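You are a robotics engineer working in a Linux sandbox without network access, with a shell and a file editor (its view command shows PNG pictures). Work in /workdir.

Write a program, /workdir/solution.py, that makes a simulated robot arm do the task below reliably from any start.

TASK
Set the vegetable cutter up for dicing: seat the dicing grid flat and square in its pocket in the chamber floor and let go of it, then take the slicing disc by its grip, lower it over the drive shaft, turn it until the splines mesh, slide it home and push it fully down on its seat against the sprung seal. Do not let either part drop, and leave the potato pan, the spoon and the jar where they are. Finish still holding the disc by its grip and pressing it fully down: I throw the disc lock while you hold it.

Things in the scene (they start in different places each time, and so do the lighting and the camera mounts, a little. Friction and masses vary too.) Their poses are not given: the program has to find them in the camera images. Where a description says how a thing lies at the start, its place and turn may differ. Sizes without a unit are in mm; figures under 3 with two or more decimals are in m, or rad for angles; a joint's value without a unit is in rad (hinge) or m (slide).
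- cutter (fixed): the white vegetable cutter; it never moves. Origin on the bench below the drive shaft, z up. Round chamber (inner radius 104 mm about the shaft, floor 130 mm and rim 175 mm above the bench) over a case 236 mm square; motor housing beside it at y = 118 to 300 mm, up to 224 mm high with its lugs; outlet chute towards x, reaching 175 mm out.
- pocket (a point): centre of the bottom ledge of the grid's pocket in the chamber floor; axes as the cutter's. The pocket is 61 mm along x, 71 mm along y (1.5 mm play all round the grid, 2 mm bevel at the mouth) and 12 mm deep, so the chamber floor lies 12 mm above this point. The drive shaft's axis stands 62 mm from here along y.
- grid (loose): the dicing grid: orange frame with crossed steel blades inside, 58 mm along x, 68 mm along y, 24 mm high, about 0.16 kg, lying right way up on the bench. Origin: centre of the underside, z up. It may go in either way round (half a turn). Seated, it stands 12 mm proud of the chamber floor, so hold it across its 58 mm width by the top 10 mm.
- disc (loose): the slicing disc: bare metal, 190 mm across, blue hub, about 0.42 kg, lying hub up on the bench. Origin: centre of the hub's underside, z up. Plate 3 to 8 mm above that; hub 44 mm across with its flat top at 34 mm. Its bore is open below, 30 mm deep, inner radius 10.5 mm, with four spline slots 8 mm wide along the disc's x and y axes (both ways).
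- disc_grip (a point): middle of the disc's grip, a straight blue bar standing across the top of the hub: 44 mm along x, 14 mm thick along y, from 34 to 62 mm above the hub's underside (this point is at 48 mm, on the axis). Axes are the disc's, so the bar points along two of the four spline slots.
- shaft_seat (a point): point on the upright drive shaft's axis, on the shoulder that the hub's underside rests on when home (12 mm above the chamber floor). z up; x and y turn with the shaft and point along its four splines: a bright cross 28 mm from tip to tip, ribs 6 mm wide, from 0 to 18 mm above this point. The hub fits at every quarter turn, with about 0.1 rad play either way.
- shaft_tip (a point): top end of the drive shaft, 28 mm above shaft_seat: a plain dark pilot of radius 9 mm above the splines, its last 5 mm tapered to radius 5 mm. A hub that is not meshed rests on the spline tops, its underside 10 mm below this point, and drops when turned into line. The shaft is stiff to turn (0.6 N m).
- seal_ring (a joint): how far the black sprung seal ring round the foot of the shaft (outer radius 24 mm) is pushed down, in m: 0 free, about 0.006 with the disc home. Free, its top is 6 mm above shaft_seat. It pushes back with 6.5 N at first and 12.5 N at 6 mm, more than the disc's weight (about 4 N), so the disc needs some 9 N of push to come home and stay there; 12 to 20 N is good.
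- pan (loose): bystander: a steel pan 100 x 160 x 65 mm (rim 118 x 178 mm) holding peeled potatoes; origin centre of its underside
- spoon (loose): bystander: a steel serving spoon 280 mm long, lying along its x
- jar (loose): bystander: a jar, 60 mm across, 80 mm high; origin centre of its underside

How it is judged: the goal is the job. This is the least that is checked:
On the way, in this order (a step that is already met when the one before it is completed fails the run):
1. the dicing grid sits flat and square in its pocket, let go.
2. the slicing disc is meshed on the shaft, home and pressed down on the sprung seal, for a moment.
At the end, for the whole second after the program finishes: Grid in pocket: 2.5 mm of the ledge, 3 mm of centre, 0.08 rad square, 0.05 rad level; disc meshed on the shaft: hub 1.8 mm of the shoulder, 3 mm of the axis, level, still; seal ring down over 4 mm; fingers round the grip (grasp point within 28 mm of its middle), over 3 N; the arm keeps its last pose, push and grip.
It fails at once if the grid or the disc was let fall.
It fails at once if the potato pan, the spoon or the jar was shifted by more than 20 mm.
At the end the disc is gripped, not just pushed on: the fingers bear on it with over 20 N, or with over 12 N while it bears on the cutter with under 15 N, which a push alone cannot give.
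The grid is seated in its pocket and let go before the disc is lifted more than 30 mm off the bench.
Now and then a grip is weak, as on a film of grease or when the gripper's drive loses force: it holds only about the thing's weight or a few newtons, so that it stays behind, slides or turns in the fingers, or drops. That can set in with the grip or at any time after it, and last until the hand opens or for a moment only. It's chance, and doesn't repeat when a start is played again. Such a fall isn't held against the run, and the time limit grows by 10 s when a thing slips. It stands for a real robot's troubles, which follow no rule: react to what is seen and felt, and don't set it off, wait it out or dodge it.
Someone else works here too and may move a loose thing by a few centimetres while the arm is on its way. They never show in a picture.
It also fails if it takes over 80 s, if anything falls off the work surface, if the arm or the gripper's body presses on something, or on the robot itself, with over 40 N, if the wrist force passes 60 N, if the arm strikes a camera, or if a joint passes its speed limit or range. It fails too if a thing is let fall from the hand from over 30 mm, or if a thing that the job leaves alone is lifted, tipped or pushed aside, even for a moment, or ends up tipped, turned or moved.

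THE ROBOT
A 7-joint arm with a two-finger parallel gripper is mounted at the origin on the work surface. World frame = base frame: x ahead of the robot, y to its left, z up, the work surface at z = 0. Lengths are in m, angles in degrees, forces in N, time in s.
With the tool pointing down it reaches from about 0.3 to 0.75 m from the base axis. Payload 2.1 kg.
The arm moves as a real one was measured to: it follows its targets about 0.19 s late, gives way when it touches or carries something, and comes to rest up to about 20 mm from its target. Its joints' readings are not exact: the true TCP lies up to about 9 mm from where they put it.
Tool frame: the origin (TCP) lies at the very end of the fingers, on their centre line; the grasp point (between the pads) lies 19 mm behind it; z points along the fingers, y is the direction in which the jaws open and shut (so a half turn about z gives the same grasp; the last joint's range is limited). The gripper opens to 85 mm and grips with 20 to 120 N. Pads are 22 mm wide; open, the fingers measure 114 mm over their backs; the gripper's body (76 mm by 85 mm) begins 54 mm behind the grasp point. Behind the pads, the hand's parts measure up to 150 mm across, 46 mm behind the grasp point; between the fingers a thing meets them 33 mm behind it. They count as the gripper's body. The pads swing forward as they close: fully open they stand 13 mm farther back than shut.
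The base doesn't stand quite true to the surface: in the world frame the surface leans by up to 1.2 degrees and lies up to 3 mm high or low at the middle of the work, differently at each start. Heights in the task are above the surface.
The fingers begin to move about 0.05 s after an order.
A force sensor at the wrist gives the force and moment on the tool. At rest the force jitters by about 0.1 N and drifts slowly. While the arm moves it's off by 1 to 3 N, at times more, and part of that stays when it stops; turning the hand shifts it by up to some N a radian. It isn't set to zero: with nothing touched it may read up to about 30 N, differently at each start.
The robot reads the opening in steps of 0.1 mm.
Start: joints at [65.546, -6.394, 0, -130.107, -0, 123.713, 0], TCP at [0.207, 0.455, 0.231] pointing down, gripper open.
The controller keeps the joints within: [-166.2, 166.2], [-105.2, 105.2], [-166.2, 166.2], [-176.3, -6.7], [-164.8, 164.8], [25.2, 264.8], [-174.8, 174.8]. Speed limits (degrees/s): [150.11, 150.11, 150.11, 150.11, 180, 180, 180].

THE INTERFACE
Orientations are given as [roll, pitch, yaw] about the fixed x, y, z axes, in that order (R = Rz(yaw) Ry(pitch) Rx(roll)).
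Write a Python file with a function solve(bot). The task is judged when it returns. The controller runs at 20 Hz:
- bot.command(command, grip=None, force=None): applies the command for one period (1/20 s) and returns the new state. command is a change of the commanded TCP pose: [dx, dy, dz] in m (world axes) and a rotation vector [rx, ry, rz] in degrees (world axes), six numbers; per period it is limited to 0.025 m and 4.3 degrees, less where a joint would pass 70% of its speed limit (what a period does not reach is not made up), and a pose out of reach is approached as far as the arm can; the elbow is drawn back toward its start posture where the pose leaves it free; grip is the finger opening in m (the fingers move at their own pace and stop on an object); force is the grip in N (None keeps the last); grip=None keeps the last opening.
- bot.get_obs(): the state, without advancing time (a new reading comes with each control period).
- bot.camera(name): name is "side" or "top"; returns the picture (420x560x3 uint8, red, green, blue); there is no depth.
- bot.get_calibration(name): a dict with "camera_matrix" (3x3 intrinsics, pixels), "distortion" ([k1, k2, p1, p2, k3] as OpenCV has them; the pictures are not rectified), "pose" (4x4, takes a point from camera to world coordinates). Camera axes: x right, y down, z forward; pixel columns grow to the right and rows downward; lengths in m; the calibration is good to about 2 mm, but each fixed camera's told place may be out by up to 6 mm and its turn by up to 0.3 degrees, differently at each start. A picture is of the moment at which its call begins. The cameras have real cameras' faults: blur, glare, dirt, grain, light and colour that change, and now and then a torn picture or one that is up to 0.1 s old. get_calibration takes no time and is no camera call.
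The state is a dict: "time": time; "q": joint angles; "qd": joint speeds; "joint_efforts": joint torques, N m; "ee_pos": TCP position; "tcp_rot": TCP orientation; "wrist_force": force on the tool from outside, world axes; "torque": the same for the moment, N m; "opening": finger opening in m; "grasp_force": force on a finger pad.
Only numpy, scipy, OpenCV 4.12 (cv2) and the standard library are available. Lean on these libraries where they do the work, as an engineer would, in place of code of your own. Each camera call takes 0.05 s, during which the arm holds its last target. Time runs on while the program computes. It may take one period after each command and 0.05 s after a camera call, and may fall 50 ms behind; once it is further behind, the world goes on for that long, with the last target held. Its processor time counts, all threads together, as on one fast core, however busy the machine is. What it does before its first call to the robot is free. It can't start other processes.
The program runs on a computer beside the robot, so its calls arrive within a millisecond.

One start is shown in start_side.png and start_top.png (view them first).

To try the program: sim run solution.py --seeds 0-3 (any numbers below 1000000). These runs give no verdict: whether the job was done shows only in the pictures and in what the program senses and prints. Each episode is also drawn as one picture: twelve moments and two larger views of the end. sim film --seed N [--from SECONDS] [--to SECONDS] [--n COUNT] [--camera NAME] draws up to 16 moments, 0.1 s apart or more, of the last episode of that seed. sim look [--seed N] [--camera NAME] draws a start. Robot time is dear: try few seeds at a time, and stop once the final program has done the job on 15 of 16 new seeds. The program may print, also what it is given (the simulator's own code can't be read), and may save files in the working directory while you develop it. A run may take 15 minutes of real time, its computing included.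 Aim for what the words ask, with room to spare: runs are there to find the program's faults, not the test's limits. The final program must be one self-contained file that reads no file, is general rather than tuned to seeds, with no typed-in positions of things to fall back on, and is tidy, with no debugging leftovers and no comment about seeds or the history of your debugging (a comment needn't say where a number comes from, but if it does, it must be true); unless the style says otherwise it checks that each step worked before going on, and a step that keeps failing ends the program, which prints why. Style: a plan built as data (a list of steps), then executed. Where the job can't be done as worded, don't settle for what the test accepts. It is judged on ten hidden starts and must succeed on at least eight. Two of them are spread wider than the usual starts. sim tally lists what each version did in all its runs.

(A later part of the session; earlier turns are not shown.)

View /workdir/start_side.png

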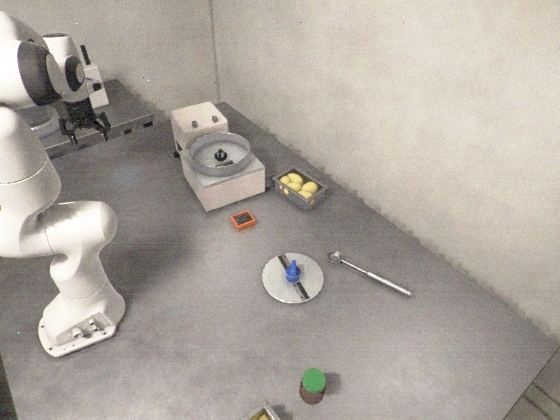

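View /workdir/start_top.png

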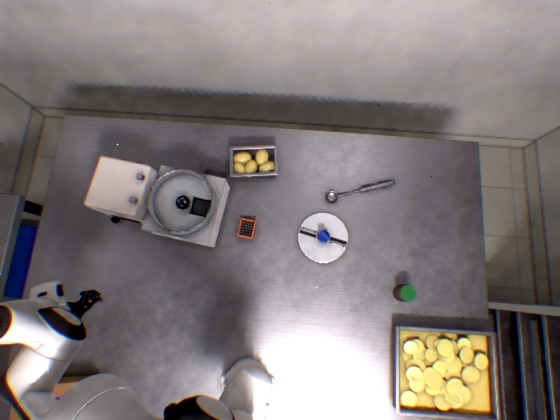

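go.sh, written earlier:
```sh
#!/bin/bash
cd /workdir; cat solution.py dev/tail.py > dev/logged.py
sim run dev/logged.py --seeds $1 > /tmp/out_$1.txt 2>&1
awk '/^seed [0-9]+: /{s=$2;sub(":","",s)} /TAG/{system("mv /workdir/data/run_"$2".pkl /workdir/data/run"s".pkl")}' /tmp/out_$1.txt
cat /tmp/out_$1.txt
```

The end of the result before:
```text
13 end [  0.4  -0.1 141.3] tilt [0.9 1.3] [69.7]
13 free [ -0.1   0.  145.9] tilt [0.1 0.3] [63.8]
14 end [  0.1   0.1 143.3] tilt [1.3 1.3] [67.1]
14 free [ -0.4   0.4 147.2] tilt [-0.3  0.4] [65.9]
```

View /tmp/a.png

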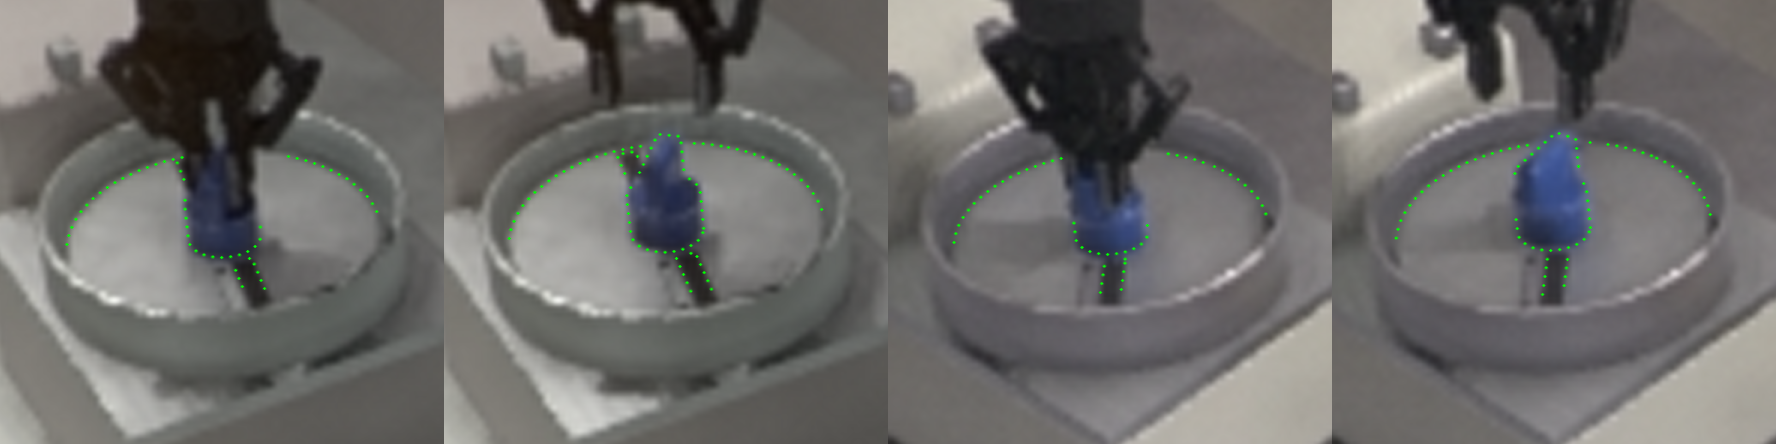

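```bash
cd /workdir && wc -l solution.py && sed -n 1,520p solution.py
```

```bash
cd /workdir && sed -n 520,1100p solution.py
```

```bash
cd /workdir && cat dev/go.sh dev/tail.py; sim tally
```

```text
1063 solution.py
"""Sets the vegetable cutter up for dicing: grid into its pocket, then disc onto the shaft.

Things are found by fitting their outlines to the camera pictures. Heights are found by touch.
The work is done in the bench frame: the world frame, leaned and raised to lie on the bench.
Units are m, rad and N, except in the outline models, which are written in mm.
"""
from collections import Counter, deque
from copy import copy
from dataclasses import dataclass, replace
from functools import partial
from typing import Callable

import cv2
import numpy as np
from scipy.ndimage import uniform_filter1d
from scipy.optimize import least_squares
from scipy.spatial.transform import Rotation

MM = 1e-3
PERIOD = 0.05
UP = np.array([0.0, 0.0, 1.0])

# The cutter, in its own frame.
RIM, FLOOR, LEDGE = 0.175, 0.130, 0.118
SEAT, SPLINE_TOP = 0.142, 0.160
POCKET_Y, GAUGE_Y = -0.062, -0.095

# The parts and how they are held.
GRID_WIDTH, GRID_HEIGHT, GRID_BITE = 0.058, 0.024, 0.010
BAR_WIDTH, HUB_TOP, BAR_TOP = 0.014, 0.034, 0.062
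OPEN, GRIP_FORCE, WEAK_GRIP = 0.085, 80.0, 60.0
HOME_PUSH = 20.0  # on the cutter: the disc's weight and some 16 N from the arm

WRIST_LEVER = 0.305  # from the point about which the moment is read to about a held part's underside
ABOVE_CUTTER, ABOVE_LOOSE_THINGS = 0.27, 0.13
TRIES = 4


class Setback(Exception):
    """A step did not work. The plan goes back to `resume`, or else to the step's own fallback."""

    def __init__(self, reason, resume=None):
        super().__init__(reason)
        self.resume = resume


# ---------------------------------------------------------------- geometry

def pose(xyz, rotvec=(0, 0, 0)):
    T = np.eye(4)
    T[:3, :3] = cv2.Rodrigues(np.array(rotvec, float))[0]
    T[:3, 3] = xyz
    return T


def shifted(T, v):
    """T moved by v[:3] and turned about its own origin by v[3:], both along the outer axes."""
    out = pose(T[:3, 3] + v[:3], v[3:])
    out[:3, :3] = out[:3, :3] @ T[:3, :3]
    return out


def apply(T, points):
    return np.asarray(points) @ T[:3, :3].T + T[:3, 3]


def yaw_of(T):
    return np.arctan2(T[1, 0], T[0, 0])


def tilt_of(T):
    return np.arccos(np.clip(T[2, 2], -1, 1))


def wrap(angle, period=2 * np.pi):
    return (angle + period / 2) % period - period / 2


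def limited(v, length):
    return v * min(1.0, length / (np.linalg.norm(v) + 1e-12))


def tool_pose(place, lean):
    """The downward-pointing tool at place = (x, y, z, yaw), tipped by the rotation vector lean."""
    return pose(place[:3], lean) @ pose([0, 0, 0], UP * place[3]) @ np.diag([1.0, -1, -1, 1])


def pad_setback(opening):
    """How far the finger ends stand behind the TCP at this opening."""
    return 0.0572 * (0.9956 - np.sqrt(1 - (opening / 0.1144 - 0.094) ** 2))


# ---------------------------------------------------------------- outline models

def box(x, y, z, turn=0.0):
    return apply(pose([0, 0, 0], UP * turn), [[a, b, c] for a in x for b in y for c in z]) * MM


def cylinder(radius, z, sides=48):
    angles = np.linspace(0, 2 * np.pi, sides, endpoint=False)
    return np.array([[radius * np.cos(a), radius * np.sin(a), h] for h in z for a in angles]) * MM


@dataclass
class Shape:
    """A convex piece of a thing, seen only outside the pieces `behind` and inside those `within`."""
    corners: np.ndarray
    edge: str = None
    behind: tuple = ()
    within: tuple = ()


GREY, ORANGE, BLUE = range(3)
# Edge kind -> picture layer, and whether the inside is higher (1), lower (-1) or either (0).
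EDGE_KINDS = {'any': (GREY, 0), 'dark': (GREY, -1), 'bright': (GREY, 1),
              'orange': (ORANGE, 1), 'not orange': (ORANGE, -1), 'blue': (BLUE, 1)}

CUTTER = {
    'case': Shape(box((-118, 118), (-118, 118), (12, 130)), 'any', ('wall', 'housing', 'chute', 'deck')),
    'deck': Shape(box((-118, 118), (-118, 118), (126, 130)), 'any', ('wall', 'housing')),
    'wall': Shape(cylinder(110, (130, 175)), 'any'),
    'rim': Shape(cylinder(104, (175,)), 'any'),
    'floor': Shape(cylinder(104, (130,)), 'any', ('shaft', 'ring', 'pocket'), ('rim',)),
    'housing': Shape(box((-88, 88), (120, 298), (20, 202))),
    'housing top': Shape(box((-88, 88), (120, 298), (202,)), 'bright'),
    'chute': Shape(box((118, 175), (-110, -15), (0, 90))),
    'ring': Shape(cylinder(24, (142, 148), 24), 'dark', ('shaft', 'foot')),
    'foot': Shape(cylinder(16, (130, 140), 24), 'dark', ('ring',)),
    'shaft': Shape(cylinder(12, (148, 172), 12)),
    'pocket': Shape(box((-30.5, 30.5), (-97.5, -26.5), (130,)), 'dark', ('ring',), ('rim',)),
}
GRID = {
    'frame': Shape(box((-29, 29), (-34, 34), (2, 24)), 'orange'),
    'window': Shape(box((-23, 23), (-28, 28), (23,)), 'not orange'),
    'frame shade': Shape(box((-29, 29), (-34, 34), (2, 24)), 'any'),
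    'window shade': Shape(box((-23, 23), (-28, 28), (24,)), 'dark'),
}
DISC = {
    'plate': Shape(cylinder(95, (8,)), 'any', ('hub', 'bar')),
    'hub': Shape(cylinder(22, (8, 34), 24), 'blue', ('bar',)),
    'bar': Shape(box((-22, 22), (-7, 7), (34, 62)), 'blue', ('hub',)),
    'slot': Shape(box((27, 90), (-1.5, 10.5), (8,), 0.5), 'dark', ('hub', 'bar')),
    'other slot': Shape(box((27, 90), (-1.5, 10.5), (8,), 0.5 + np.pi), 'dark', ('hub', 'bar')),
}
HELD_DISC = {**DISC, 'plate': replace(DISC['plate'], corners=cylinder(95, (3, 8)))}  # its lower edge shows
OPEN_FINGERS = {  # in the tool frame
    'linkage': Shape(box((-16, 16), (-70, 70), (-58, -110))),
    **{name: Shape(np.r_[box((-11, 11), (side * 42.5, side * 51), (-13,)),
                         box((-11, 11), (side * 42.5, side * 56.5), (-27, -55))], 'dark', ('linkage', other))
       for name, other, side in (('left', 'right', -1), ('right', 'left', 1))},
}


def held_grid(side):
    """The grid with a finger in front of its +x or -x side."""
    return {'finger': Shape(box((side * 28, side * 38), (-16, 16), (14, 60))),
            **{name: replace(shape, behind=('finger',)) for name, shape in GRID.items()}}


def hand_pieces(opening):
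    """Generous convex covers of the fingers and the hand, in the tool frame."""
    half, tip = opening / 2 / MM, -pad_setback(opening) / MM
    fingers = [box((-16, 16), (side * (half - 2), side * (half + 16)), (tip + 2, -60)) for side in (-1, 1)]
    return fingers + [box((-22, 22), (-half - 36, half + 36), (-55, -110)), cylinder(48, (-80, -300), 12)]


# ---------------------------------------------------------------- vision

class Camera:
    def __init__(self, calibration):
        self.matrix = np.array(calibration['camera_matrix'], float)
        self.distortion = np.array(calibration['distortion'], float)
        self.pose = np.array(calibration['pose'], float)

    def project(self, points):
        """As cv2.projectPoints, without its costly Jacobian."""
        p = (points - self.pose[:3, 3]) @ self.pose[:3, :3]
        x, y = p[..., 0] / p[..., 2], p[..., 1] / p[..., 2]
        k1, k2, p1, p2, k3 = self.distortion
        r = np.minimum(x * x + y * y, 1.5)
        radial = 1 + r * (k1 + r * (k2 + r * k3))
        u = x * radial + 2 * p1 * x * y + p2 * (r + 2 * x * x)
        v = y * radial + 2 * p2 * x * y + p1 * (r + 2 * y * y)
        return np.stack([u, v], -1) * self.matrix.diagonal()[:2] + self.matrix[:2, 2]


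def sample(image, uv):
    return cv2.remap(image, uv.astype(np.float32), None, cv2.INTER_LINEAR, borderMode=cv2.BORDER_REPLICATE)


def inside(polygon, uv, margin):
    """Which pixels lie in the convex polygon grown by margin."""
    along = np.roll(polygon, -1, 0) - polygon
    outward = along[:, ::-1] * [1, -1] / (np.linalg.norm(along, axis=1, keepdims=True) + 1e-9)
    return (uv @ outward.T - (polygon * outward).sum(1)).max(1) < margin


class View:
    """What one camera sees, from three frames merged."""

    def __init__(self, camera, frames):
        self.camera = camera
        self.screens, self.windows = [], []
        a, b, c = frames
        rgb = np.maximum(np.minimum(a, b), np.minimum(np.maximum(a, b), c)).astype(np.float32)  # median
        middle = rgb[100:340:4, 120:440:4].reshape(-1, 3)
        middle = middle[middle.max(1) <= np.percentile(middle.max(1), 50)] + 1
        tint = np.median(middle / middle.mean(1, keepdims=True), 0)
        red, green, blue = cv2.split(rgb / tint.astype(np.float32))
        grey = 50 * np.log(0.25 * red + 0.5 * green + 0.25 * blue + 40)
        self.layers = cv2.GaussianBlur(cv2.merge([grey, 0.8 * (red - green), 0.6 * (blue - red)]), (0, 0), 0.5)

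    def masked(self, screens=(), windows=()):
        """This view less what lies behind the convex screens or outside the windows (points in space)."""
        view = copy(self)
        view.screens, view.windows = [
            [cv2.convexHull(self.camera.project(points).astype(np.float32))[:, 0] for points in group]
            for group in (screens, windows)]
        return view

    def plan(self, height):
        """The picture laid on the level plane at this height in 4 mm cells, and the cells' places."""
        x, y = np.mgrid[0.1:0.92:0.004, -0.75:0.75:0.004]
        points = np.stack([x, y, np.full_like(x, height)], -1)
        return sample(self.layers, self.camera.project(points)), points

    def outline(self, model, T):
        """The visible points of the model's edges, their normals in the picture and their kinds."""
        hulls = {}
        for name, shape in model.items():
            uv = self.camera.project(apply(T, shape.corners))
            order = cv2.convexHull(uv.astype(np.float32), returnPoints=False)[:, 0]
            hulls[name] = shape.corners[order], uv[order]
        rows = []
        for name, shape in model.items():
            if not shape.edge:
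                continue
            corners, polygon = hulls[name]
            along = np.roll(polygon, -1, 0) - polygon
            length = np.linalg.norm(along, axis=1) + 1e-9
            ends = np.cumsum(length)
            s = np.arange(0.7, ends[-1], 1.5)
            i = np.searchsorted(ends, s)
            share = (1 - (ends[i] - s) / length[i])[:, None]
            uv = polygon[i] + share * along[i]
            points = corners[i] + share * (np.roll(corners, -1, 0) - corners)[i]
            normals = along[i, ::-1] * [1, -1] / length[i, None]
            seen = (uv > 4).all(1) & (uv < np.array(self.layers.shape[1::-1]) - 5).all(1)
            for cover in [hulls[k][1] for k in shape.behind] + self.screens:
                seen &= ~inside(cover, uv, 1.0)
            for window in [hulls[k][1] for k in shape.within] + self.windows:
                seen &= inside(window, uv, -2.0)
            rows.append(np.c_[points, normals, np.tile(EDGE_KINDS[shape.edge], (len(s), 1))][seen])
        rows = np.vstack(rows)
        return rows[:, :3], rows[:, 3:5], rows[:, 5:].astype(int)

    def contrast(self, uv, normals, kinds):
        """Strength of each point's kind of edge at the pixels uv, of shape (points, trials, 2)."""
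        half = 0.6 * normals[:, None]
        step = sample(self.layers, uv - half) - sample(self.layers, uv + half)
        step = step[np.arange(len(uv)), :, kinds[:, 0]]
        return np.where(kinds[:, 1:] == 0, np.abs(step), np.maximum(step * kinds[:, 1:], 0))

    def search(self, model, T, reach):
        """Score and pixel shift of the model's best match within reach pixels of T."""
        points, normals, kinds = self.outline(model, T)
        if len(points) == 0:
            return 0.0, np.zeros(2)
        shifts = np.mgrid[-reach:reach + 1, -reach:reach + 1].reshape(2, -1).T
        strength = self.contrast(self.camera.project(apply(T, points))[:, None] + shifts, normals, kinds)
        score = (strength / (strength + 5)).sum(0) / max(len(points), 30)
        return score.max(), shifts[score.argmax()]

    def match(self, model, T, reach, shift):
        """Pairs edge points with picture edges: points, normals, places along the normals, weights."""
        points, normals, kinds = self.outline(model, T)
        if len(points) == 0:
            return points, normals, np.zeros(0), np.zeros(0)
        s = np.arange(-reach, reach + 0.01, 0.25)
        uv = self.camera.project(apply(T, points)) + shift
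        strength = self.contrast(uv[:, None] + s[:, None] * normals[:, None], normals, kinds)
        strength = cv2.GaussianBlur(strength, (7, 3), 1.2, sigmaY=0.8)
        crests = strength * (strength == cv2.dilate(strength, np.ones((1, 3))))
        crests[:, [0, -1]] = 0
        best = (crests * np.exp(-0.5 * (s / (0.6 * reach)) ** 2)).argmax(1)
        height = crests[np.arange(len(uv)), best]
        return points, normals, (uv * normals).sum(1) + s[best], height**2 / (height**2 + 16)


def refine(model, T, views, spread, shifts=None, camera_spread=None):
    """Fits the model's pose; returns it and, for each view, the share of the outline that is borne out.

    spread says how far each of the pose's six freedoms may be off (0 holds it). With camera_spread
    the cameras' poses are corrected too.
    """
    free = np.flatnonzero(spread)
    scale = np.r_[np.array(spread)[free], np.tile(camera_spread or [], len(views))]
    told = [view.camera.pose for view in views]

    def unpack(x):
        change, x = np.zeros(6), x * scale
        change[free] = x[:len(free)]
        for view, start, correction in zip(views, told, x[len(free):].reshape(-1, 6)):
            view.camera.pose = shifted(start, correction)
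        return shifted(T, change)

    def misses(x):
        fitted = unpack(x)
        return [(view.camera.project(apply(fitted, points)) * normals).sum(1) - places
                for view, (points, normals, places, _) in zip(views, pairs)]

    def residuals(x):
        miss = np.concatenate(misses(x))
        return np.r_[weights * miss / (1 + (miss / softness) ** 2) ** 0.25, 0.7 * x]

    x = np.zeros(len(scale))
    for reach, softness in ((3, 1.0), (2, 0.6), (1.5, 0.4), (1.5, 0.4)):
        pairs = [view.match(model, unpack(x), reach, shifts[i] if shifts else 0) for i, view in enumerate(views)]
        weights = np.sqrt(np.concatenate([pair[3] for pair in pairs]))
        x = least_squares(residuals, x, max_nfev=6, xtol=1e-3, ftol=1e-3).x
        shifts = None
    support = [(pair[3] * np.exp(-(miss / 0.7) ** 2)).sum() / max(len(miss), 30)
               for pair, miss in zip(pairs, misses(x))]
    return unpack(x), np.array(support)


def track(model, T, views, spread, reach=7):
    """As refine, for a pose that may be up to reach pixels off."""
    return refine(model, T, views, spread, [view.search(model, T, reach)[1] for view in views])


def peaks(score, points, count):
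    """The places of the highest local maxima within the arm's reach."""
    radius = np.hypot(points[..., 0], points[..., 1])
    tops = (score == cv2.dilate(score, np.ones((15, 15)))) & (radius > 0.25) & (radius < 0.85)
    return points[tops][np.argsort(-score[tops])[:count]]


def fit_cutter(top, side):
    """Finds the dark seal ring amid the round wall, fits the cutter, and makes the cameras agree on it."""
    layers, points = top.plan(SEAT + 0.005)
    grey = cv2.GaussianBlur(layers[..., GREY], (0, 0), 0.7)
    gx, gy = cv2.Sobel(grey, -1, 0, 1) / 8, cv2.Sobel(grey, -1, 1, 0) / 8
    power = gx * gx + gy * gy + 4
    a, b = np.mgrid[-30:31, -30:31].astype(np.float32)
    r = np.hypot(a, b) + 1e-6
    ring, wall = [band / band.sum() for band in (np.exp(-(r - 6) ** 2), np.exp(-((r - 26.5) / 2) ** 2))]
    dark_ring = sum(cv2.filter2D(g / np.sqrt(power), -1, ring * d / r) for g, d in ((gx, a), (gy, b)))
    round_wall = (cv2.filter2D((gx * gx - gy * gy) / power, -1, wall * (a * a - b * b) / r**2)
                  + cv2.filter2D(2 * gx * gy / power, -1, wall * 2 * a * b / r**2))
    shaft = peaks(dark_ring + round_wall, points, 1)[0]
    marks = {'pocket': Shape(CUTTER['pocket'].corners, 'dark'), 'housing top': CUTTER['housing top']}
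    trials = [pose([*shaft[:2], 0], UP * yaw) for yaw in np.radians(np.arange(0, 360, 3))]
    T = max(trials, key=lambda trial: top.search(marks, trial, 1)[0])
    T, _ = track(CUTTER, T, [top], [0.02, 0.02, 0, 0, 0, 0.1], reach=2)
    return refine(CUTTER, T, [top, side], [0.05, 0.05, 0.003, 0.01, 0.01, 0.1],
                  [0, side.search(CUTTER, T, 7)[1]], [0.003] * 3 + [0.0025] * 3)


@dataclass
class Part:
    name: str
    model: dict
    layer: int  # the picture layer in which its colour stands out
    colour_height: float  # height of that colour above its underside
    width: float  # between the pads
    hand_turn: float  # the hand's yaw less the part's
    top: float
    pose: np.ndarray = None  # where it lay when last seen
    searched_for: bool = False  # whether that was in a search with both cameras just now
    taken_at: np.ndarray = None  # the tool's place when it was gripped on the bench
    bench_height: float = None  # what the TCP reads there for the height of its underside

    @property
    def in_cutter(self):
        return self.pose[2, 3] > 0.1


def fit_part(part, views, level, near=None):
    """Finds a part lying at this level: anywhere, or within a few centimetres of the pose `near`."""
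    spots = [] if near is None else [near[:3, 3]]
    for view in views:
        layers, points = view.plan(level + part.colour_height)
        colour = layers[..., part.layer]
        colour = cv2.GaussianBlur(colour, (0, 0), 6) - cv2.GaussianBlur(colour, (0, 0), 14)
        if near is not None:
            colour[np.linalg.norm(points[..., :2] - near[:2, 3], axis=-1) > 0.09] = -np.inf
        for spot in peaks(colour, points, 3 if near is None else 1):
            if all(np.linalg.norm(spot[:2] - other[:2]) > 0.008 for other in spots):
                spots.append(spot)
    trials = []
    for spot in spots:
        for yaw in np.radians(np.arange(0, 180, 10)):
            T = pose([*spot[:2], level], UP * yaw)
            scores, shifts = zip(*[view.search(part.model, T, 7) for view in views])
            trials.append((sum(scores), shifts, T))
    _, shifts, T = max(trials, key=lambda trial: trial[0])
    spread = [0.02, 0.02, 0.003 if len(views) > 1 else 0, 0, 0, 0.2]
    T, _ = refine(part.model, T, views, spread, shifts)
    fits = [track(part.model, T @ pose([0, 0, 0], UP * turn), views, spread) for turn in (0, np.pi / 2)]
    return max(fits, key=lambda fit: fit[1].sum())


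def grid_is_upside_down(side, T):
    """The blades lie at the top of the frame, so upside down the far inner wall shows much deeper."""
    mouth = Shape(box((-31, 31), (-36, 36), (24,)))
    walls = [Shape(box((-24, 24), (-29, 29), (z,)), 'not orange', within=('mouth',)) for z in (20, 11)]
    shallow, deep = [side.search({'mouth': mouth, 'wall': wall}, T, 0)[0] for wall in walls]
    return shallow < 0.5 * deep


# ---------------------------------------------------------------- the arm

class Arm:
    """Moves the downward-pointing tool between places (x, y, z, yaw) in the bench frame.

    The arm is soft and its joints stick, so what is sent is the goal plus a trim. In free air the
    trim integrates the position error; in contact it integrates the force error.
    """
    GAIN = 0.17
    STIFFNESS, TURN_STIFFNESS = 800.0, 25.0

    def __init__(self, bot, watch):
        self.bot = bot
        self.watch = watch  # called after every period
        self.bench = np.eye(4)
        self.goal = np.zeros(4)
        self.zero = np.zeros(6)
        self.wrenches, self.heights, self.grasp_forces = deque(maxlen=5), deque(maxlen=6), deque(maxlen=3)
        self.free_trim = np.zeros(6)
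        self.expected_lean = np.zeros(3)
        self.read(bot.get_obs())
        self.sent = self.tool
        self.relax()

    def read(self, obs):
        turn = Rotation.from_euler('xyz', obs['tcp_rot'], degrees=True)
        self.tool = np.linalg.inv(self.bench) @ pose(obs['ee_pos'], turn.as_rotvec())
        self.place = np.r_[self.tool[:3, 3], self.goal[3] + wrap(yaw_of(self.tool) - self.goal[3])]
        self.wrenches.append(np.r_[obs['wrist_force'], obs['torque']])
        self.force = (self.wrenches[-1] - self.zero)[:3]
        self.heights.append(self.place[2])
        self.opening = obs['opening']
        self.grasp_forces.append(obs['grasp_force'])

    def set_bench(self, bench):
        self.bench = bench
        self.read(self.bot.get_obs())
        self.relax()

    def tare(self):
        self.zero = np.mean(self.wrenches, 0)
        self.force = np.zeros(3)

    def relax(self):
        """Stops pushing and leaning: aims at where the tool is."""
        self.lean = np.zeros(3)
        self.goal, self.expected = self.place.copy(), self.place.copy()
        self.recent_goals = deque([self.goal] * 4, maxlen=4)
        self.trim = self.free_trim.copy()

    def error(self):
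        """How far the tool is from where the lagging arm should be by now."""
        turn = tool_pose(self.expected, self.expected_lean)[:3, :3] @ self.tool[:3, :3].T
        return np.r_[self.expected[:3] - self.place[:3], Rotation.from_matrix(turn).as_rotvec()]

    @staticmethod
    def moment(wrench):
        """The moment about the tool's axis at a held part's underside."""
        return wrench[3:] + np.cross(UP * WRIST_LEVER, wrench[:3])

    def contact_point(self):
        """Where the push acts, as (x, y) from the tool's axis."""
        wrench = np.mean(self.wrenches, 0) - self.zero
        return np.cross(UP, self.moment(wrench))[:2] / max(wrench[2], 2.0)

    def send(self, goal, **gripper):
        self.goal = np.array(goal, float)
        target = self.bench @ shifted(tool_pose(self.goal, self.lean), self.trim)
        move = limited(target[:3, 3] - self.sent[:3, 3], 0.024)
        turn = limited(Rotation.from_matrix(target[:3, :3] @ self.sent[:3, :3].T).as_rotvec(), np.radians(4.2))
        self.sent = shifted(self.sent, np.r_[move, turn])
        self.read(self.bot.command([*move, *np.degrees(turn)], **gripper))
        self.recent_goals.append(self.goal)
        self.expected += 0.5 * (self.recent_goals[0] - self.expected)
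        self.expected_lean += 0.22 * (self.lean - self.expected_lean)
        self.watch()

    def follow(self, goal, **gripper):
        """One period of motion in free air."""
        most = np.array([0.003] * 3 + [0.015] * 3)
        self.trim = np.clip(self.trim + self.GAIN * np.clip(self.error(), -most, most), -8 * most, 8 * most)
        self.free_trim = self.trim.copy()
        self.send(goal, **gripper)

    def push(self, load, goal=None, speed=0.025, aside=0.0, guided=False, bedding=False, **gripper):
        """One period of pushing down with this load and sideways with `aside`, giving way to other forces.

        A guided part is left to find its own place, and a bedding one its own turn and tilt too.
        """
        error = self.error()
        unbalanced = self.force[:2] + aside
        sideways = (unbalanced - limited(unbalanced, 1.0)) / self.STIFFNESS
        self.trim[:2] += self.GAIN * limited(sideways if guided else sideways + error[:2], 0.008)
        self.trim[2] += np.clip(self.GAIN * (self.force[2] - load) / self.STIFFNESS, -speed * PERIOD, 0.003)
        if bedding:
            error[3:] = limited(self.moment(self.wrenches[-1] - self.zero) / self.TURN_STIFFNESS, 0.02)
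        self.trim[3:] = np.clip(self.trim[3:] + self.GAIN * error[3:], -0.08, 0.08)
        self.send(self.goal if goal is None else goal, **gripper)

    def touch(self, load, expected, slack=0.015, creep=False, **manner):
        """Lowers the tool until it rests on something, at most slack below the expected height.

        With creep it covers the last stretch slowly, for a hard surface. Returns the height.
        """
        for _ in range(160):
            slow = creep and self.place[2] < expected + 0.012
            self.push(load, speed=0.011 if slow else 0.025, **manner)
            if np.linalg.norm(self.force) < 1.2:  # not touching yet: follow the sensor's drift
                self.zero += 0.12 * (self.wrenches[-1] - self.zero)
```

```text
                self.zero += 0.12 * (self.wrenches[-1] - self.zero)
            if self.force[2] > 0.7 * load and np.ptp(self.heights) < 0.0003:
                return self.place[2]
            if self.place[2] < expected - slack:
                break
        raise Setback('felt nothing to rest on')

    def shove(self, load, aside, reach, until):
        """Slides under a load, with a wavering force aside; returns whether the tool sank to `until`."""
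        start = self.place[:2].copy()
        for i in range(70):
            if self.place[2] < until or np.linalg.norm(self.place[:2] - start) > reach:
                break
            waver = pose([0, 0, 0], UP * 0.6 * np.sin(0.3 * i))[:2, :2]
            self.push(load, aside=waver @ aside, guided=True)
        return self.place[2] < until

    def settle(self, tolerance, seconds=1.2):
        for _ in range(round(seconds / PERIOD)):
            self.follow(self.goal)
            if np.linalg.norm(self.goal[:3] - self.place[:3]) < tolerance and np.ptp(self.heights) < tolerance:
                break

    def move(self, *places, speed=0.33, guard=20.0, **gripper):
        """Passes through the places, swinging about the base; stops if the hand meets something."""
        knots = np.array([self.goal, *places], float)
        knots[:, :2] = np.c_[np.hypot(knots[:, 0], knots[:, 1]), np.arctan2(knots[:, 1], knots[:, 0])]
        legs = np.diff(knots, axis=0)
        lengths = np.linalg.norm([legs[:, 0], legs[:, 1] * np.maximum(knots[1:, 0], 0.4), legs[:, 2]], axis=0)
        turns = np.maximum(np.abs(legs[:, 3]), np.abs(legs[:, 3] - legs[:, 1]))
        times = np.r_[0, np.cumsum(np.maximum(lengths / speed, turns / 1.3) + 1e-6)]
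        clock = np.arange(-3, times[-1] / PERIOD + 4) * PERIOD
        path = np.array([np.interp(clock, times, column) for column in knots.T]).T
        for i, (radius, bearing, z, yaw) in enumerate(uniform_filter1d(path, 7, axis=0, mode='nearest')):
            self.follow([radius * np.cos(bearing), radius * np.sin(bearing), z, yaw], **gripper)
            if i > 5 and np.linalg.norm(self.force) > guard:  # an earlier push takes some periods to fade
                raise Setback('met something on the way')

    def travel(self, place, height, **manner):
        """Goes up to at least this height, across, and down to the place."""
        height = max(height, place[2])
        self.move([*self.goal[:2], max(height, self.goal[2]), self.goal[3]],
                  [*place[:2], height, place[3]], place, **manner)

    def fingers(self, opening, load=None):
        """Works the fingers gently, in free air or pushing down with a load, until they stop."""
        order, widths = self.opening, deque(maxlen=4)
        for _ in range(50):
            order += np.clip(opening - order, -0.003, 0.006)
            if load:
                self.push(load, guided=True, grip=order, force=GRIP_FORCE)
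            else:
                self.follow(self.goal, grip=order, force=GRIP_FORCE)
            widths.append(self.opening)
            if order == opening and len(widths) == 4 and np.ptp(widths) < 0.0003:
                break

    def yaw_for(self, xy, yaw):
        """Of the hand's two ways round for this yaw, the nearer that leaves the last joint room."""
        options = self.goal[3] + wrap(yaw - self.goal[3], np.pi) + np.pi * np.array([0, -1, 1])
        options = options[np.abs(options - np.arctan2(xy[1], xy[0])) < np.radians(150)]
        return options[np.abs(options - self.goal[3]).argmin()]


# ---------------------------------------------------------------- the job

class Job:
    """The steps of the plan, and what they learn for one another."""

    def __init__(self, bot):
        self.bot = bot
        self.arm = Arm(bot, self.watch_grip)
        self.cameras = {}
        self.cutter = None
        self.grid = Part('grid', GRID, ORANGE, 0.018, GRID_WIDTH, np.pi / 2, GRID_HEIGHT)
        self.disc = Part('disc', DISC, BLUE, 0.040, BAR_WIDTH, 0.0, BAR_TOP)
        self.arm_error = np.zeros(3)  # the TCP's reading less its place as the cameras have it
        self.cutter_rise = None  # the height part of that error at the cutter, once felt
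        self.held = None
        self.offset = None  # the TCP's reading less the held part's origin
        self.carrying = False  # whether a weak grip calls for putting the part back

    # ---- helpers

    def look(self, name):
        return View(self.cameras[name], [self.bot.camera(name) for _ in range(3)])

    def hand(self):
        """The tool's pose as the cameras have it."""
        return shifted(self.arm.tool, np.r_[-self.arm_error, 0, 0, 0])

    def past_hand(self, view):
        return view.masked(screens=[apply(self.hand(), piece) for piece in hand_pieces(self.arm.opening)])

    def into_chamber(self, view):
        return view.masked(windows=[apply(self.cutter, CUTTER['rim'].corners)])

    def over(self, part, height):
        """The tool's place at this height above the part's underside, turned to grip it."""
        xyz = part.pose[:3, 3] + self.arm_error + UP * height
        return np.r_[xyz, self.arm.yaw_for(xyz, yaw_of(part.pose) + part.hand_turn)]

    def in_cutter(self, y, z):
        """The tool's place that puts the held part's origin at this point of the cutter, square to it."""
        xyz = apply(self.cutter, [0, y, z]) + self.offset
        return np.r_[xyz, self.arm.yaw_for(xyz, yaw_of(self.cutter) + self.held.hand_turn)]

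    def held_height(self):
        return self.arm.place[2] - self.offset[2]

    def clear_height(self, place):
        """A height at which the empty hand can cross from where it is to this place."""
        x, y, _ = apply(np.linalg.inv(self.cutter), np.linspace(self.arm.goal[:3], place[:3], 30)).T
        return ABOVE_CUTTER if np.any((np.abs(x) < 0.4) & (y > -0.21)) else ABOVE_LOOSE_THINGS

    def grip_is_weak(self):
        return max(self.arm.grasp_forces) < WEAK_GRIP

    def watch_grip(self):
        part = self.held
        if part and self.arm.opening < part.width - 0.008:
            self.held, self.carrying = None, False
            stayed = np.linalg.norm(self.arm.place[:3] - part.pose[:3, 3]) < part.top + 0.05 and not part.in_cutter
            raise Setback(f'the {part.name} slipped out of the fingers',
                          f'hover over the {part.name}' if stayed else f'search for the {part.name}')
        over_shaft = part is self.disc and np.linalg.norm(self.arm.place[:2] - self.cutter[:2, 3]) < 0.1
        if self.carrying and self.grip_is_weak() and not over_shaft:  # there it is safer to go on
            self.carrying = False
            raise Setback(f'the grip on the {part.name} has gone weak', f'take the {part.name} afresh')

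    def close_on(self, part, load=None):
        """Grips the part, which must be resting on something; a weak grip is taken afresh."""
        arm = self.arm
        self.held = None
        for _ in range(3):
            arm.fingers(part.width - 0.012, load)
            if not -0.006 < arm.opening - part.width < 0.002:
                break
            if not self.grip_is_weak():
                self.held = part
                return
            print(f'         weak grip on the {part.name}: gripping again')
            arm.fingers(part.width + 0.014, load)
        reason = f'no good grip on the {part.name} ({arm.opening / MM:.0f} mm, {max(arm.grasp_forces):.0f} N)'
        arm.fingers(min(OPEN, arm.opening + 0.03))
        raise Setback(reason, f'hover over the {part.name}')

    def grid_is_seated(self, T):
        """Whether the top corners nearest the shaft, which both cameras see, are at their seated height."""
        corners = apply(np.linalg.inv(self.cutter) @ T, box((-29, 29), (-34, 34), (24,)))
        nearest = corners[np.argsort(corners[:, 1])[2:]]
        return np.abs(nearest - [0, POCKET_Y + 0.034, LEDGE + GRID_HEIGHT])[:, 1:].max() < 0.006

    # ---- steps for either part

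    def survey(self):
        self.cameras = {name: Camera(self.bot.get_calibration(name)) for name in ('top', 'side')}
        views = [self.look('top'), self.look('side')]
        cutter, support = fit_cutter(*views)
        if support.min() < 0.18:
            raise Setback('no cutter to be seen')
        normal = cutter[:3, 2]
        bench = pose(UP * (normal @ cutter[:3, 3]) / normal[2], np.cross(UP, normal))
        self.cutter = np.linalg.inv(bench) @ cutter
        for camera in self.cameras.values():
            camera.pose = np.linalg.inv(bench) @ camera.pose
        for part in (self.grid, self.disc):
            part.pose, support = fit_part(part, views, 0.0)
            if support.max() < 0.33:
                raise Setback(f'no {part.name} to be seen')
        self.arm.set_bench(bench)
        self.arm.tare()

    def hover(self, part):
        """Stops above the part, jaws side-on to the camera, and sees where the part and the fingers are now."""
        arm, eye = self.arm, self.cameras['side'].pose[:3, 3]
        arm.relax()
        searched_for, part.searched_for = part.searched_for, False
        if part.in_cutter and not searched_for:
            return f'search for the {part.name}'
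        for _ in range(3):
            place = self.over(part, part.top + 0.055)
            sight = place[:3] - eye
            side_on = np.arctan2(sight[1], sight[0])
            place[3] = arm.yaw_for(place, side_on + np.clip(wrap(place[3] - side_on, np.pi), -0.4, 0.4))
            arm.travel(place, self.clear_height(place), grip=OPEN)
            arm.settle(0.004)
            view = self.look('side')
            hand, support = track(OPEN_FINGERS, self.hand(), [view], [0.015, 0.015, 0, 0, 0, 0], reach=8)
            if support[0] > 0.35 and np.linalg.norm(arm.place[:2] - hand[:2, 3]) < 0.03:
                self.arm_error[:2] = arm.place[:2] - hand[:2, 3]
            if part.in_cutter:
                return
            seen, support = fit_part(part, [self.past_hand(view)], part.pose[2, 3], part.pose)
            if support[0] < 0.23:
                if searched_for:
                    return
                raise Setback(f'lost sight of the {part.name}', f'search for the {part.name}')
            moved = np.linalg.norm(seen[:2, 3] - part.pose[:2, 3])
            if moved < 0.004 and abs(wrap(yaw_of(seen) - yaw_of(part.pose), np.pi)) < 0.08:
                return
            print(f'         the {part.name} lies {moved / MM:.0f} mm from where it was')
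            part.pose = seen
        raise Setback(f'the {part.name} will not lie still', f'search for the {part.name}')

    def learn_height(self, rise):
        """Takes a felt height error, which also moves the fingers' seen place along the line of sight."""
        sight = self.arm.place[:3] - self.cameras['side'].pose[:3, 3]
        self.arm_error += sight * (rise - self.arm_error[2]) / sight[2]

    def take(self, part, underside):
        """Grips the part, whose underside is at this reading of height."""
        arm = self.arm
        if not part.in_cutter:
            part.taken_at, part.bench_height = arm.goal.copy(), underside
        self.close_on(part)
        rise = part.bench_height if self.cutter_rise is None else self.cutter_rise
        self.offset = np.r_[self.arm_error[:2], arm.place[2] - underside + rise]

    def carry(self, y):
        """Lifts the held part and brings it above the rim's height, at this y of the cutter."""
        arm = self.arm
        arm.relax()
        self.carrying = True
        place = self.in_cutter(y, RIM + 0.022)
        if arm.goal[2] < place[2] - 0.03:
            arm.move(arm.goal + [0, 0, 0.025, 0], speed=0.1)
        arm.travel(place, place[2] + 0.018)
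        arm.settle(0.002)

    def put_back(self, part):
        """Sets the part down where it was taken from and lets go."""
        arm = self.arm
        arm.relax()
        self.carrying = False
        place = part.taken_at.copy()
        place[3] = arm.yaw_for(place, place[3])
        if arm.place[2] > place[2] + 0.004:
            if np.linalg.norm(arm.goal[:2] - place[:2]) > 0.015:
                arm.travel(place + [0, 0, 0.04, 0], RIM + 0.04 + self.offset[2], speed=0.25)
            else:
                arm.move([*place[:2], min(arm.goal[2], place[2] + 0.04), place[3]], speed=0.2)
            arm.settle(0.004)
            arm.tare()
            arm.touch(5, place[2], slack=0.02)
            arm.relax()
        self.held = None
        arm.fingers(part.width + 0.022)
        if part.in_cutter:
            part.pose = pose([*(place[:2] - self.arm_error[:2]), 0], UP * (place[3] - part.hand_turn))

    def take_afresh(self, part):
        """Puts the part back and grips it again on the spot."""
        arm = self.arm
        self.put_back(part)
        arm.move([*arm.goal[:2], part.taken_at[2], arm.goal[3]], speed=0.03)
        arm.settle(0.001)
        self.take(part, part.bench_height)

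    def search(self, part):
        """Clears both cameras' view and looks for a lost part on the bench and in the chamber."""
        arm = self.arm
        arm.relax()
        bearing = np.arctan2(self.cutter[1, 3], self.cutter[0, 3]) + 0.7
        lookout = 0.43 * np.array([np.cos(bearing), np.sin(bearing)])
        arm.travel([*lookout, 0.3, arm.yaw_for(lookout, bearing)], 0.3, grip=part.width + 0.012)
        top, side = self.look('top'), self.look('side')
        on_bench, bench_support = fit_part(part, [top, side], 0.0)
        level = FLOOR if part is self.grid else SPLINE_TOP
        inside_chamber, _ = fit_part(part, [top], level, self.cutter)
        inside_chamber, support = track(part.model, inside_chamber, [top, self.into_chamber(side)],
                                        [0.01, 0.01, 0.01, 0.1, 0.1, 0.1], reach=3)
        if max(bench_support.max(), support[0]) < 0.33:
            raise Setback(f'no {part.name} to be seen lying the right way up')
        part.searched_for = True
        if bench_support.sum() > support.sum():
            if part is self.grid and grid_is_upside_down(side, on_bench):
                raise Setback('the grid has fallen upside down')
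            part.pose = on_bench
        elif part is self.grid and self.grid_is_seated(inside_chamber):
            if self.cutter_rise is None:
                self.cutter_rise = part.bench_height
            self.learn_height(self.cutter_rise)
            return 'hover over the disc'
        else:
            height = FLOOR if part is self.grid else inside_chamber[2, 3]
            part.pose = pose([*inside_chamber[:2, 3], height], UP * yaw_of(inside_chamber))

    # ---- the grid

    def grip_grid(self):
        """Feels for the ground with the fingers astride the grid, rises, and grips its top."""
        arm, grid = self.arm, self.grid
        opening = 0.078 if grid.in_cutter else OPEN
        setback = pad_setback(opening)
        arm.move(self.over(grid, GRID_HEIGHT + 0.02 - setback), speed=0.12, grip=opening)
        arm.settle(0.003)
        arm.tare()
        ground = arm.touch(5, self.over(grid, -setback)[2], creep=True) + setback
        contact = arm.contact_point()
        arm.relax()
        if ground - grid.pose[2, 3] > 0.0165:
            grid.pose[:2, 3] += limited(contact, 0.008)
            arm.move(arm.goal + [0, 0, 0.02, 0], speed=0.1)
            raise Setback('a finger landed on the grid', 'hover over the grid' if grid.in_cutter else 'grip the grid')
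        self.learn_height(ground - grid.pose[2, 3])
        # In the chamber the grid may lie partly in its pocket, so it is gripped lower.
        tips = 0.009 if grid.in_cutter else GRID_HEIGHT - GRID_BITE
        place = self.over(grid, tips - pad_setback(GRID_WIDTH))
        place[:2] = arm.goal[:2] + limited(place[:2] - arm.goal[:2], 0.008)
        arm.move([*arm.goal[:2], place[2], place[3]], place, speed=0.08)
        arm.settle(0.001)
        self.take(grid, ground)

    def gauge_grid(self):
        """Rests the grid on the rim, where its height is known, and sees from the side where it is."""
        arm = self.arm
        arm.tare()
        height = arm.touch(4, RIM + self.offset[2], slack=0.012)
        view = self.look('side')
        guess = pose([*(arm.place[:2] - self.offset[:2]), RIM], UP * (arm.place[3] - self.grid.hand_turn))
        model = held_grid(np.sign(apply(np.linalg.inv(guess), view.camera.pose[:3, 3])[0]))
        seen, support = track(model, guess, [view], [0.02, 0.02, 0, 0, 0, 0])
        leaning, _ = refine(model, seen, [view], [0.005, 0.005, 0, 0.1, 0.1, 0])
        if support[0] < 0.25 or tilt_of(leaning) > 0.14:
            raise Setback('the grid does not sit square in the fingers')
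        self.offset = np.r_[arm.place[:2], height] - seen[:3, 3]

    def seat_grid(self):
        """Lowers the grid, at first clear of the wall and then clear of the seal ring, and presses it in."""
        arm = self.arm
        arm.relax()
        self.carrying = False
        arm.move(arm.goal + [0, 0, 0.014, 0], self.in_cutter(POCKET_Y + 0.007, RIM + 0.014), speed=0.1)
        arm.settle(0.002)
        arm.tare()
        arm.move(self.in_cutter(POCKET_Y + 0.007, RIM - 0.005), self.in_cutter(POCKET_Y, SEAT + 0.014),
                 speed=0.04, guard=8)
        ledge = LEDGE + self.offset[2]
        if arm.touch(7, ledge) > ledge + 0.007:
            self.tip_grid_in()
        if arm.touch(12, ledge, guided=True, bedding=True) > ledge + 0.007:
            raise Setback('the grid did not go down into its pocket')

    def tip_grid_in(self):
        """For a grid that rests beside its pocket: dips a corner, pushes that into the pocket's, and levels it."""
        arm = self.arm
        across, inward = self.cutter[:3, :2].T
        lean = np.cross(UP, 0.12 * across + 0.10 * inward)
        aim, retreat = arm.goal.copy(), np.r_[-0.008 * across - 0.005 * inward, 0]
        for i in range(1, 29):
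            arm.lean = lean * min(1, i / 16)
            arm.push(5, aim + retreat * min(1, i / 8))
        if not arm.shove(7, 5.5 * (across + inward)[:2], 0.02, FLOOR - 0.003 + self.offset[2]):
            raise Setback('felt no way into the pocket')
        for share in np.linspace(1, 0, 14):
            arm.lean = lean * share
            arm.push(8, guided=True)

    def release_grid(self):
        """Lets go, feels the chamber floor for its true height, and sees that the grid lies in its pocket."""
        arm = self.arm
        arm.relax()
        self.held = None
        opening = GRID_WIDTH + 0.014
        arm.fingers(opening)
        arm.tare()
        floor = FLOOR - pad_setback(opening) + 0.001  # the hand is never quite level, so one finger touches early
        self.cutter_rise = arm.touch(4, floor + self.grid.bench_height, creep=True) - floor
        self.learn_height(self.cutter_rise)
        arm.relax()
        arm.move([*arm.goal[:2], ABOVE_CUTTER, arm.goal[3]], speed=0.25)
        seated = self.cutter @ pose([0, POCKET_Y, LEDGE])
        seen, support = track(GRID, seated, [self.into_chamber(self.look('side'))],
                              [0.002, 0.002, 0.01, 0.05, 0.1, 0], reach=4)
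        if support[0] < 0.2 or not self.grid_is_seated(seen):
            raise Setback('the grid does not look seated')

    # ---- the disc

    def grip_disc(self):
        """Feels for the hub's top with the fingers loosely round the bar, then grips the bar."""
        arm, disc = self.arm, self.disc
        arm.move(self.over(disc, BAR_TOP + 0.015), self.over(disc, BAR_TOP - 0.012), speed=0.12, grip=0.06)
        arm.settle(0.003)
        arm.fingers(BAR_WIDTH + 0.009)
        arm.tare()
        expected = self.over(disc, HUB_TOP)[2]
        hub = arm.touch(5, expected, creep=True)
        arm.relax()
        if hub > expected + 0.012:
            raise Setback('the fingers did not reach the hub')
        self.take(disc, hub - HUB_TOP)

    def gauge_disc(self):
        """Sees from the side where the disc hangs."""
        arm = self.arm
        view = self.past_hand(self.look('side'))
        guess = pose(arm.place[:3] - self.offset, UP * arm.place[3])
        seen, support = track(HELD_DISC, guess, [view], [0.02, 0.02, 0, 0.02, 0.02, 0.03])
        leaning, _ = refine(HELD_DISC, seen, [view], [0.005, 0.005, 0, 0.1, 0.1, 0.03])
        if support[0] < 0.18 or abs(leaning[2, 0]) > 0.05:
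            raise Setback('the disc does not hang square in the fingers')
        self.offset = arm.place[:3] - seen[:3, 3]

    def lower_disc(self):
        """Lowers the disc over the shaft's pilot until it rests on the splines or the seal."""
        arm = self.arm
        self.carrying = False
        arm.tare()
        arm.move(self.in_cutter(0, RIM + 0.018), self.in_cutter(0, RIM + 0.004), speed=0.04, guard=8)
        seat, entered = SEAT + self.offset[2], SPLINE_TOP + 0.005 + self.offset[2]
        for attempt in range(4):
            if arm.touch(9, seat, guided=attempt > 0) < entered:
                return
            # A contact near the axis is the shaft's tip, to be sought; one far out is the rim, to be left.
            contact = arm.contact_point()
            distance = np.linalg.norm(contact)
            arm.shove(7, contact / distance * (6 if distance < 0.05 else -6), 0.005, entered)
        raise Setback('felt no way onto the shaft')

    def mesh_disc(self):
        """Turns the disc on the spline tops until it drops; where it dips, turns slowly and jiggles it."""
        arm = self.arm
        top = self.held_height()
        if top < SPLINE_TOP - 0.008:
            return
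        centre, start, dipping = arm.goal[:2].copy(), arm.place[3], False
        sense = 1 if np.arctan2(arm.place[1], arm.place[0]) > start else -1  # unwinds the last joint
        for i in range(170):
            top = max(top, self.held_height())
            depth = top - self.held_height()
            if depth > 0.004:
                arm.goal = np.r_[centre, arm.goal[2], arm.place[3]]
                return
            if abs(arm.place[3] - start) > 2.0:
                break
            yaw = arm.goal[3]
            if depth > 0.0007 and not dipping:
                yaw = arm.place[3] + sense * 0.02  # drops the goal's lead over the lagging arm
            dipping = depth > 0.0007
            if dipping:
                jiggle = 0.004 * np.array([np.cos(0.6 * i), np.sin(0.6 * i)])
                arm.push(13, [*(centre + jiggle), arm.goal[2], yaw + sense * 0.007], guided=True)
            else:
                arm.push(9, [*centre, arm.goal[2], yaw + sense * 0.02], guided=True)
        raise Setback('the splines did not mesh')

    def press_disc(self):
        """Presses the disc home and lets it bed down until the push passes through the middle of its seat."""
        arm = self.arm
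        seat = SEAT + self.offset[2]
        # Turning shifts the wrist sensor's zero, so zero it with the meshed hub just clear of the seal.
        arm.touch(6, seat, guided=True)
        arm.relax()
        arm.move([*arm.goal[:2], seat + 0.0105, arm.goal[3]], speed=0.05)
        arm.settle(0.0015)
        for _ in range(4):
            arm.follow(arm.goal)
        arm.tare()
        arm.touch(HOME_PUSH, seat, guided=True, bedding=True)
        central = deque(maxlen=12)
        for _ in range(60):
            arm.push(HOME_PUSH, guided=True, bedding=True)
            central.append(np.linalg.norm(arm.contact_point()) < 0.011 and abs(arm.force[2] - HOME_PUSH) < 2)
            if sum(central) == central.maxlen:
                break
        if self.held_height() > SEAT + 0.003:
            raise Setback(f'the disc stands {(self.held_height() - SEAT) / MM:.1f} mm above its seat')
        if self.grip_is_weak():
            raise Setback('the grip on the disc has gone weak')

    def regrip_disc(self):
        """With the disc on the shaft, loosens the fingers, lets their tips bear on the hub, and grips again."""
        arm = self.arm
        self.held = None
        arm.fingers(BAR_WIDTH + 0.012, load=8)
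        arm.touch(8, SEAT + HUB_TOP + self.cutter_rise, guided=True)
        self.close_on(self.disc, load=8)
        self.offset[2] = HUB_TOP + self.cutter_rise


# ---------------------------------------------------------------- the plan

@dataclass
class Step:
    """After a setback the plan goes to `fallback`, or tries the step again.

    After success it goes to the step that the action names, or to `then`, or to the next in the list.
    """
    name: str
    action: Callable
    fallback: str = None
    then: str = None


def make_plan(job):
    grid, disc = job.grid, job.disc
    return [
        Step('survey the bench', job.survey),
        Step('hover over the grid', partial(job.hover, grid)),
        Step('grip the grid', job.grip_grid, 'hover over the grid'),
        Step('carry the grid', partial(job.carry, GAUGE_Y)),
        Step('gauge the grid', job.gauge_grid, 'put the grid back'),
        Step('seat the grid', job.seat_grid, 'carry the grid'),
        Step('release the grid', job.release_grid, 'search for the grid'),
        Step('hover over the disc', partial(job.hover, disc)),
        Step('grip the disc', job.grip_disc, 'hover over the disc'),
        Step('carry the disc', partial(job.carry, 0.0)),
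        Step('gauge the disc', job.gauge_disc, 'put the disc back'),
        Step('lower the disc', job.lower_disc, 'put the disc back'),
        Step('mesh the disc', job.mesh_disc, 'regrip the disc'),
        Step('press the disc home', job.press_disc, 'regrip the disc', then='finish'),
        # Reached only after a setback:
        Step('search for the grid', partial(job.search, grid), then='hover over the grid'),
        Step('put the grid back', partial(job.put_back, grid), then='hover over the grid'),
        Step('take the grid afresh', partial(job.take_afresh, grid), then='carry the grid'),
        Step('search for the disc', partial(job.search, disc), then='hover over the disc'),
        Step('put the disc back', partial(job.put_back, disc), then='hover over the disc'),
        Step('take the disc afresh', partial(job.take_afresh, disc), then='carry the disc'),
        Step('regrip the disc', job.regrip_disc, then='mesh the disc'),
    ]


def solve(bot):
    cv2.setNumThreads(1)
    plan = make_plan(Job(bot))
    names = [step.name for step in plan]
    failures = Counter()
    name = names[0]
    while name != 'finish':
        index = names.index(name)
        step = plan[index]
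        print(f'{bot.get_obs()["time"]:5.1f} s  {name}')
        try:
            name = step.action() or step.then or names[index + 1]
        except Setback as setback:
            failures[name] += 1
            if failures[name] >= TRIES:
                print(f'Stopping: could not {name} in {TRIES} tries: {setback}.')
                return
            print(f'         setback: {setback}')
            name = setback.resume or step.fallback or name
    print('The grid is seated and the disc is held home: throw the lock.')
```

```text
#!/bin/bash
cd /workdir; cat solution.py dev/tail.py $2 > dev/logged.py
sim run dev/logged.py --seeds $1 > /tmp/out_$1.txt 2>&1
awk '/^seed [0-9]+: /{s=$2;sub(":","",s)} /TAG/{system("mv /workdir/data/run_"$2".pkl /workdir/data/run"s".pkl")}' /tmp/out_$1.txt
python3 dev/fmt.py /tmp/out_$1.txt


_solve = solve
FAULT = None
AFTER = False
def solve(bot):
    import pickle
    global track, refine, make_plan
    np.set_printoptions(precision=1, suppress=True, linewidth=200)
    LOG = {'obs': [], 'img': [], 'cal': {n: bot.get_calibration(n) for n in ('top', 'side')}}
    tag = '%.5f' % LOG['cal']['top']['pose'][0][3]
    jobs = []; cur = {'name': '', 't0': 0, 'fits': [], 'fmax': 0, 'n': Counter()}
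    _refine, _plan = refine, make_plan
    def refine(*a, **k):
        T, s = _refine(*a, **k); cur['fits'].append((T, s)); return T, s
    def make_plan(job):
        jobs.append(job); plan = _plan(job)
        for st in plan:
            def act(f=st.action, n=st.name):
                cur.update(name=n, t0=bot.get_obs()['time'], fits=[], fmax=0); cur['n'][n] += 1
                try: return f()
                finally:
                    a = job.arm; out = ['F%.0f' % cur['fmax']]
                    if cur['fits']: out.append('sup ' + ' '.join('/'.join('%.2f' % x for x in s) for T, s in cur['fits']))
                    if 'gauge' in n or 'release' in n or 'search' in n:
                        if cur['fits']:
                            T = np.linalg.inv(job.cutter) @ cur['fits'][-1][0]; out.append('last %s lean %s' % (T[:3, 3] * 1e3, np.degrees(T[2, :2])))
                    if n.split()[0] in ('hover', 'grip', 'release'): out.append('err %s rise %.1f' % (job.arm_error * 1e3, (job.cutter_rise or 0) * 1e3))
                    if job.held and 'carry' not in n: out.append('off %s at %s yaw %.0f' % (job.offset * 1e3, apply(np.linalg.inv(job.cutter), a.place[:3] - job.offset) * 1e3, np.degrees(a.place[3])))
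                    if 'press' in n: out.append('force %s cop %s grip %.0f tilt %s' % (a.force, a.contact_point()*1e3, a.grasp_forces[-1], np.degrees(a.tool[:2, 2])))
                    if 'carry' not in n: print('             #', ' | '.join(out))
            st.action = act
        return plan
    class P:
        def __getattr__(self, k): return getattr(bot, k)
        def command(self, c, **k):
            j = jobs[0]; a = j.arm
            if FAULT: k = FAULT(tag, cur, bot.get_obs()['time'] - cur['t0'], j, k)
            o = bot.command(c, **k); cur['fmax'] = max(cur['fmax'], np.linalg.norm(a.force))
            LOG['obs'].append(dict(o, goal=a.goal.copy(), trim=a.trim.copy(), zero=a.zero, expected=a.expected.copy(), place=a.place.copy(), err=a.error(), step=cur['name']))
            return o
        def camera(self, n):
            im = bot.camera(n); j = jobs[0]
            LOG['img'].append(dict(n=n, im=im, t=bot.get_obs()['time'], tool=j.arm.tool.copy(), opening=j.arm.opening, cam=j.cameras[n].pose.copy(), err=j.arm_error.copy(),
                 cutter=j.cutter, grid=j.grid.pose, disc=j.disc.pose, step=cur['name'], offset=None if j.offset is None else j.offset.copy()))
            return im
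    try:
        _solve(P())
        cur['name'] = 'end'; p = P(); j = jobs[0]
        for n in ('side', 'top'):
            for _ in range(3): p.camera(n)
        for _ in range(14): p.command([0] * 6)
        Z = np.array([l['place'][:3] for l in LOG['obs'][-14:]]); o = LOG['obs'][-1]
        print('END drift', np.ptp(Z, axis=0) * 1e3, 'F', o['wrist_force'] - o['zero'][:3], 'grip %.0f' % o['grasp_force'])
        if AFTER and j.held is j.disc:
            a = j.arm; j.held = None; a.read(bot.get_obs()); a.relax(); a.fingers(0.05); a.move(a.goal + [0, 0, 0.06, 0], speed=0.15); a.settle(0.003)
            cur['name'] = 'free'
            for n in ('side', 'top'):
                for _ in range(3): p.camera(n)
    finally:
        LOG['bench'] = jobs[0].arm.bench
        pickle.dump(LOG, open(f'/workdir/data/run_{tag}.pkl', 'wb')); print('TAG', tag)
version 1, dev/collect.py: 2 runs, on seeds 0-1; peak wrist force 0 N, highest fall 0 mm, largest shift of a thing to be left alone 0 mm
version 2, dev/collect.py: 14 runs, on seeds 2-15; peak wrist force 0 N, highest fall 0 mm, largest shift of a thing to be left alone 0 mm
version 3, dev/exp1.py: 1 runs, on seeds 0; peak wrist force 23 N, highest fall 0 mm, largest shift of a thing to be left alone 0 mm
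version 4, dev/logged.py: 1 runs, on seeds 0; peak wrist force 16 N, highest fall 0 mm, largest shift of a thing to be left alone 0 mm
version 5, dev/logged.py: 4 runs, on seeds 1-4; peak wrist force 35 N, highest fall 0 mm, largest shift of a thing to be left alone 0 mm
version 6, dev/logged.py: 4 runs, on seeds 5-8; peak wrist force 17 N, highest fall 0 mm, largest shift of a thing to be left alone 0 mm
version 7, dev/logged.py: 4 runs, on seeds 9-12; peak wrist force 2 N, highest fall 0 mm, largest shift of a thing to be left alone 0 mm
version 8, dev/logged.py: 4 runs, on seeds 9-12; peak wrist force 17 N, highest fall 105 mm, largest shift of a thing to be left alone 0 mm
version 9, dev/logged.py: 4 runs, on seeds 12-15; peak wrist force 17 N, highest fall 0 mm, largest shift of a thing to be left alone 0 mm
version 10, dev/logged.py: 4 runs, on seeds 12-15; peak wrist force 16 N, highest fall 0 mm, largest shift of a thing to be left alone 0 mm
version 11, dev/logged.py: 2 runs, on seeds 12,15; peak wrist force 13 N, highest fall 0 mm, largest shift of a thing to be left alone 0 mm
The program as it stands hasn't run.
```

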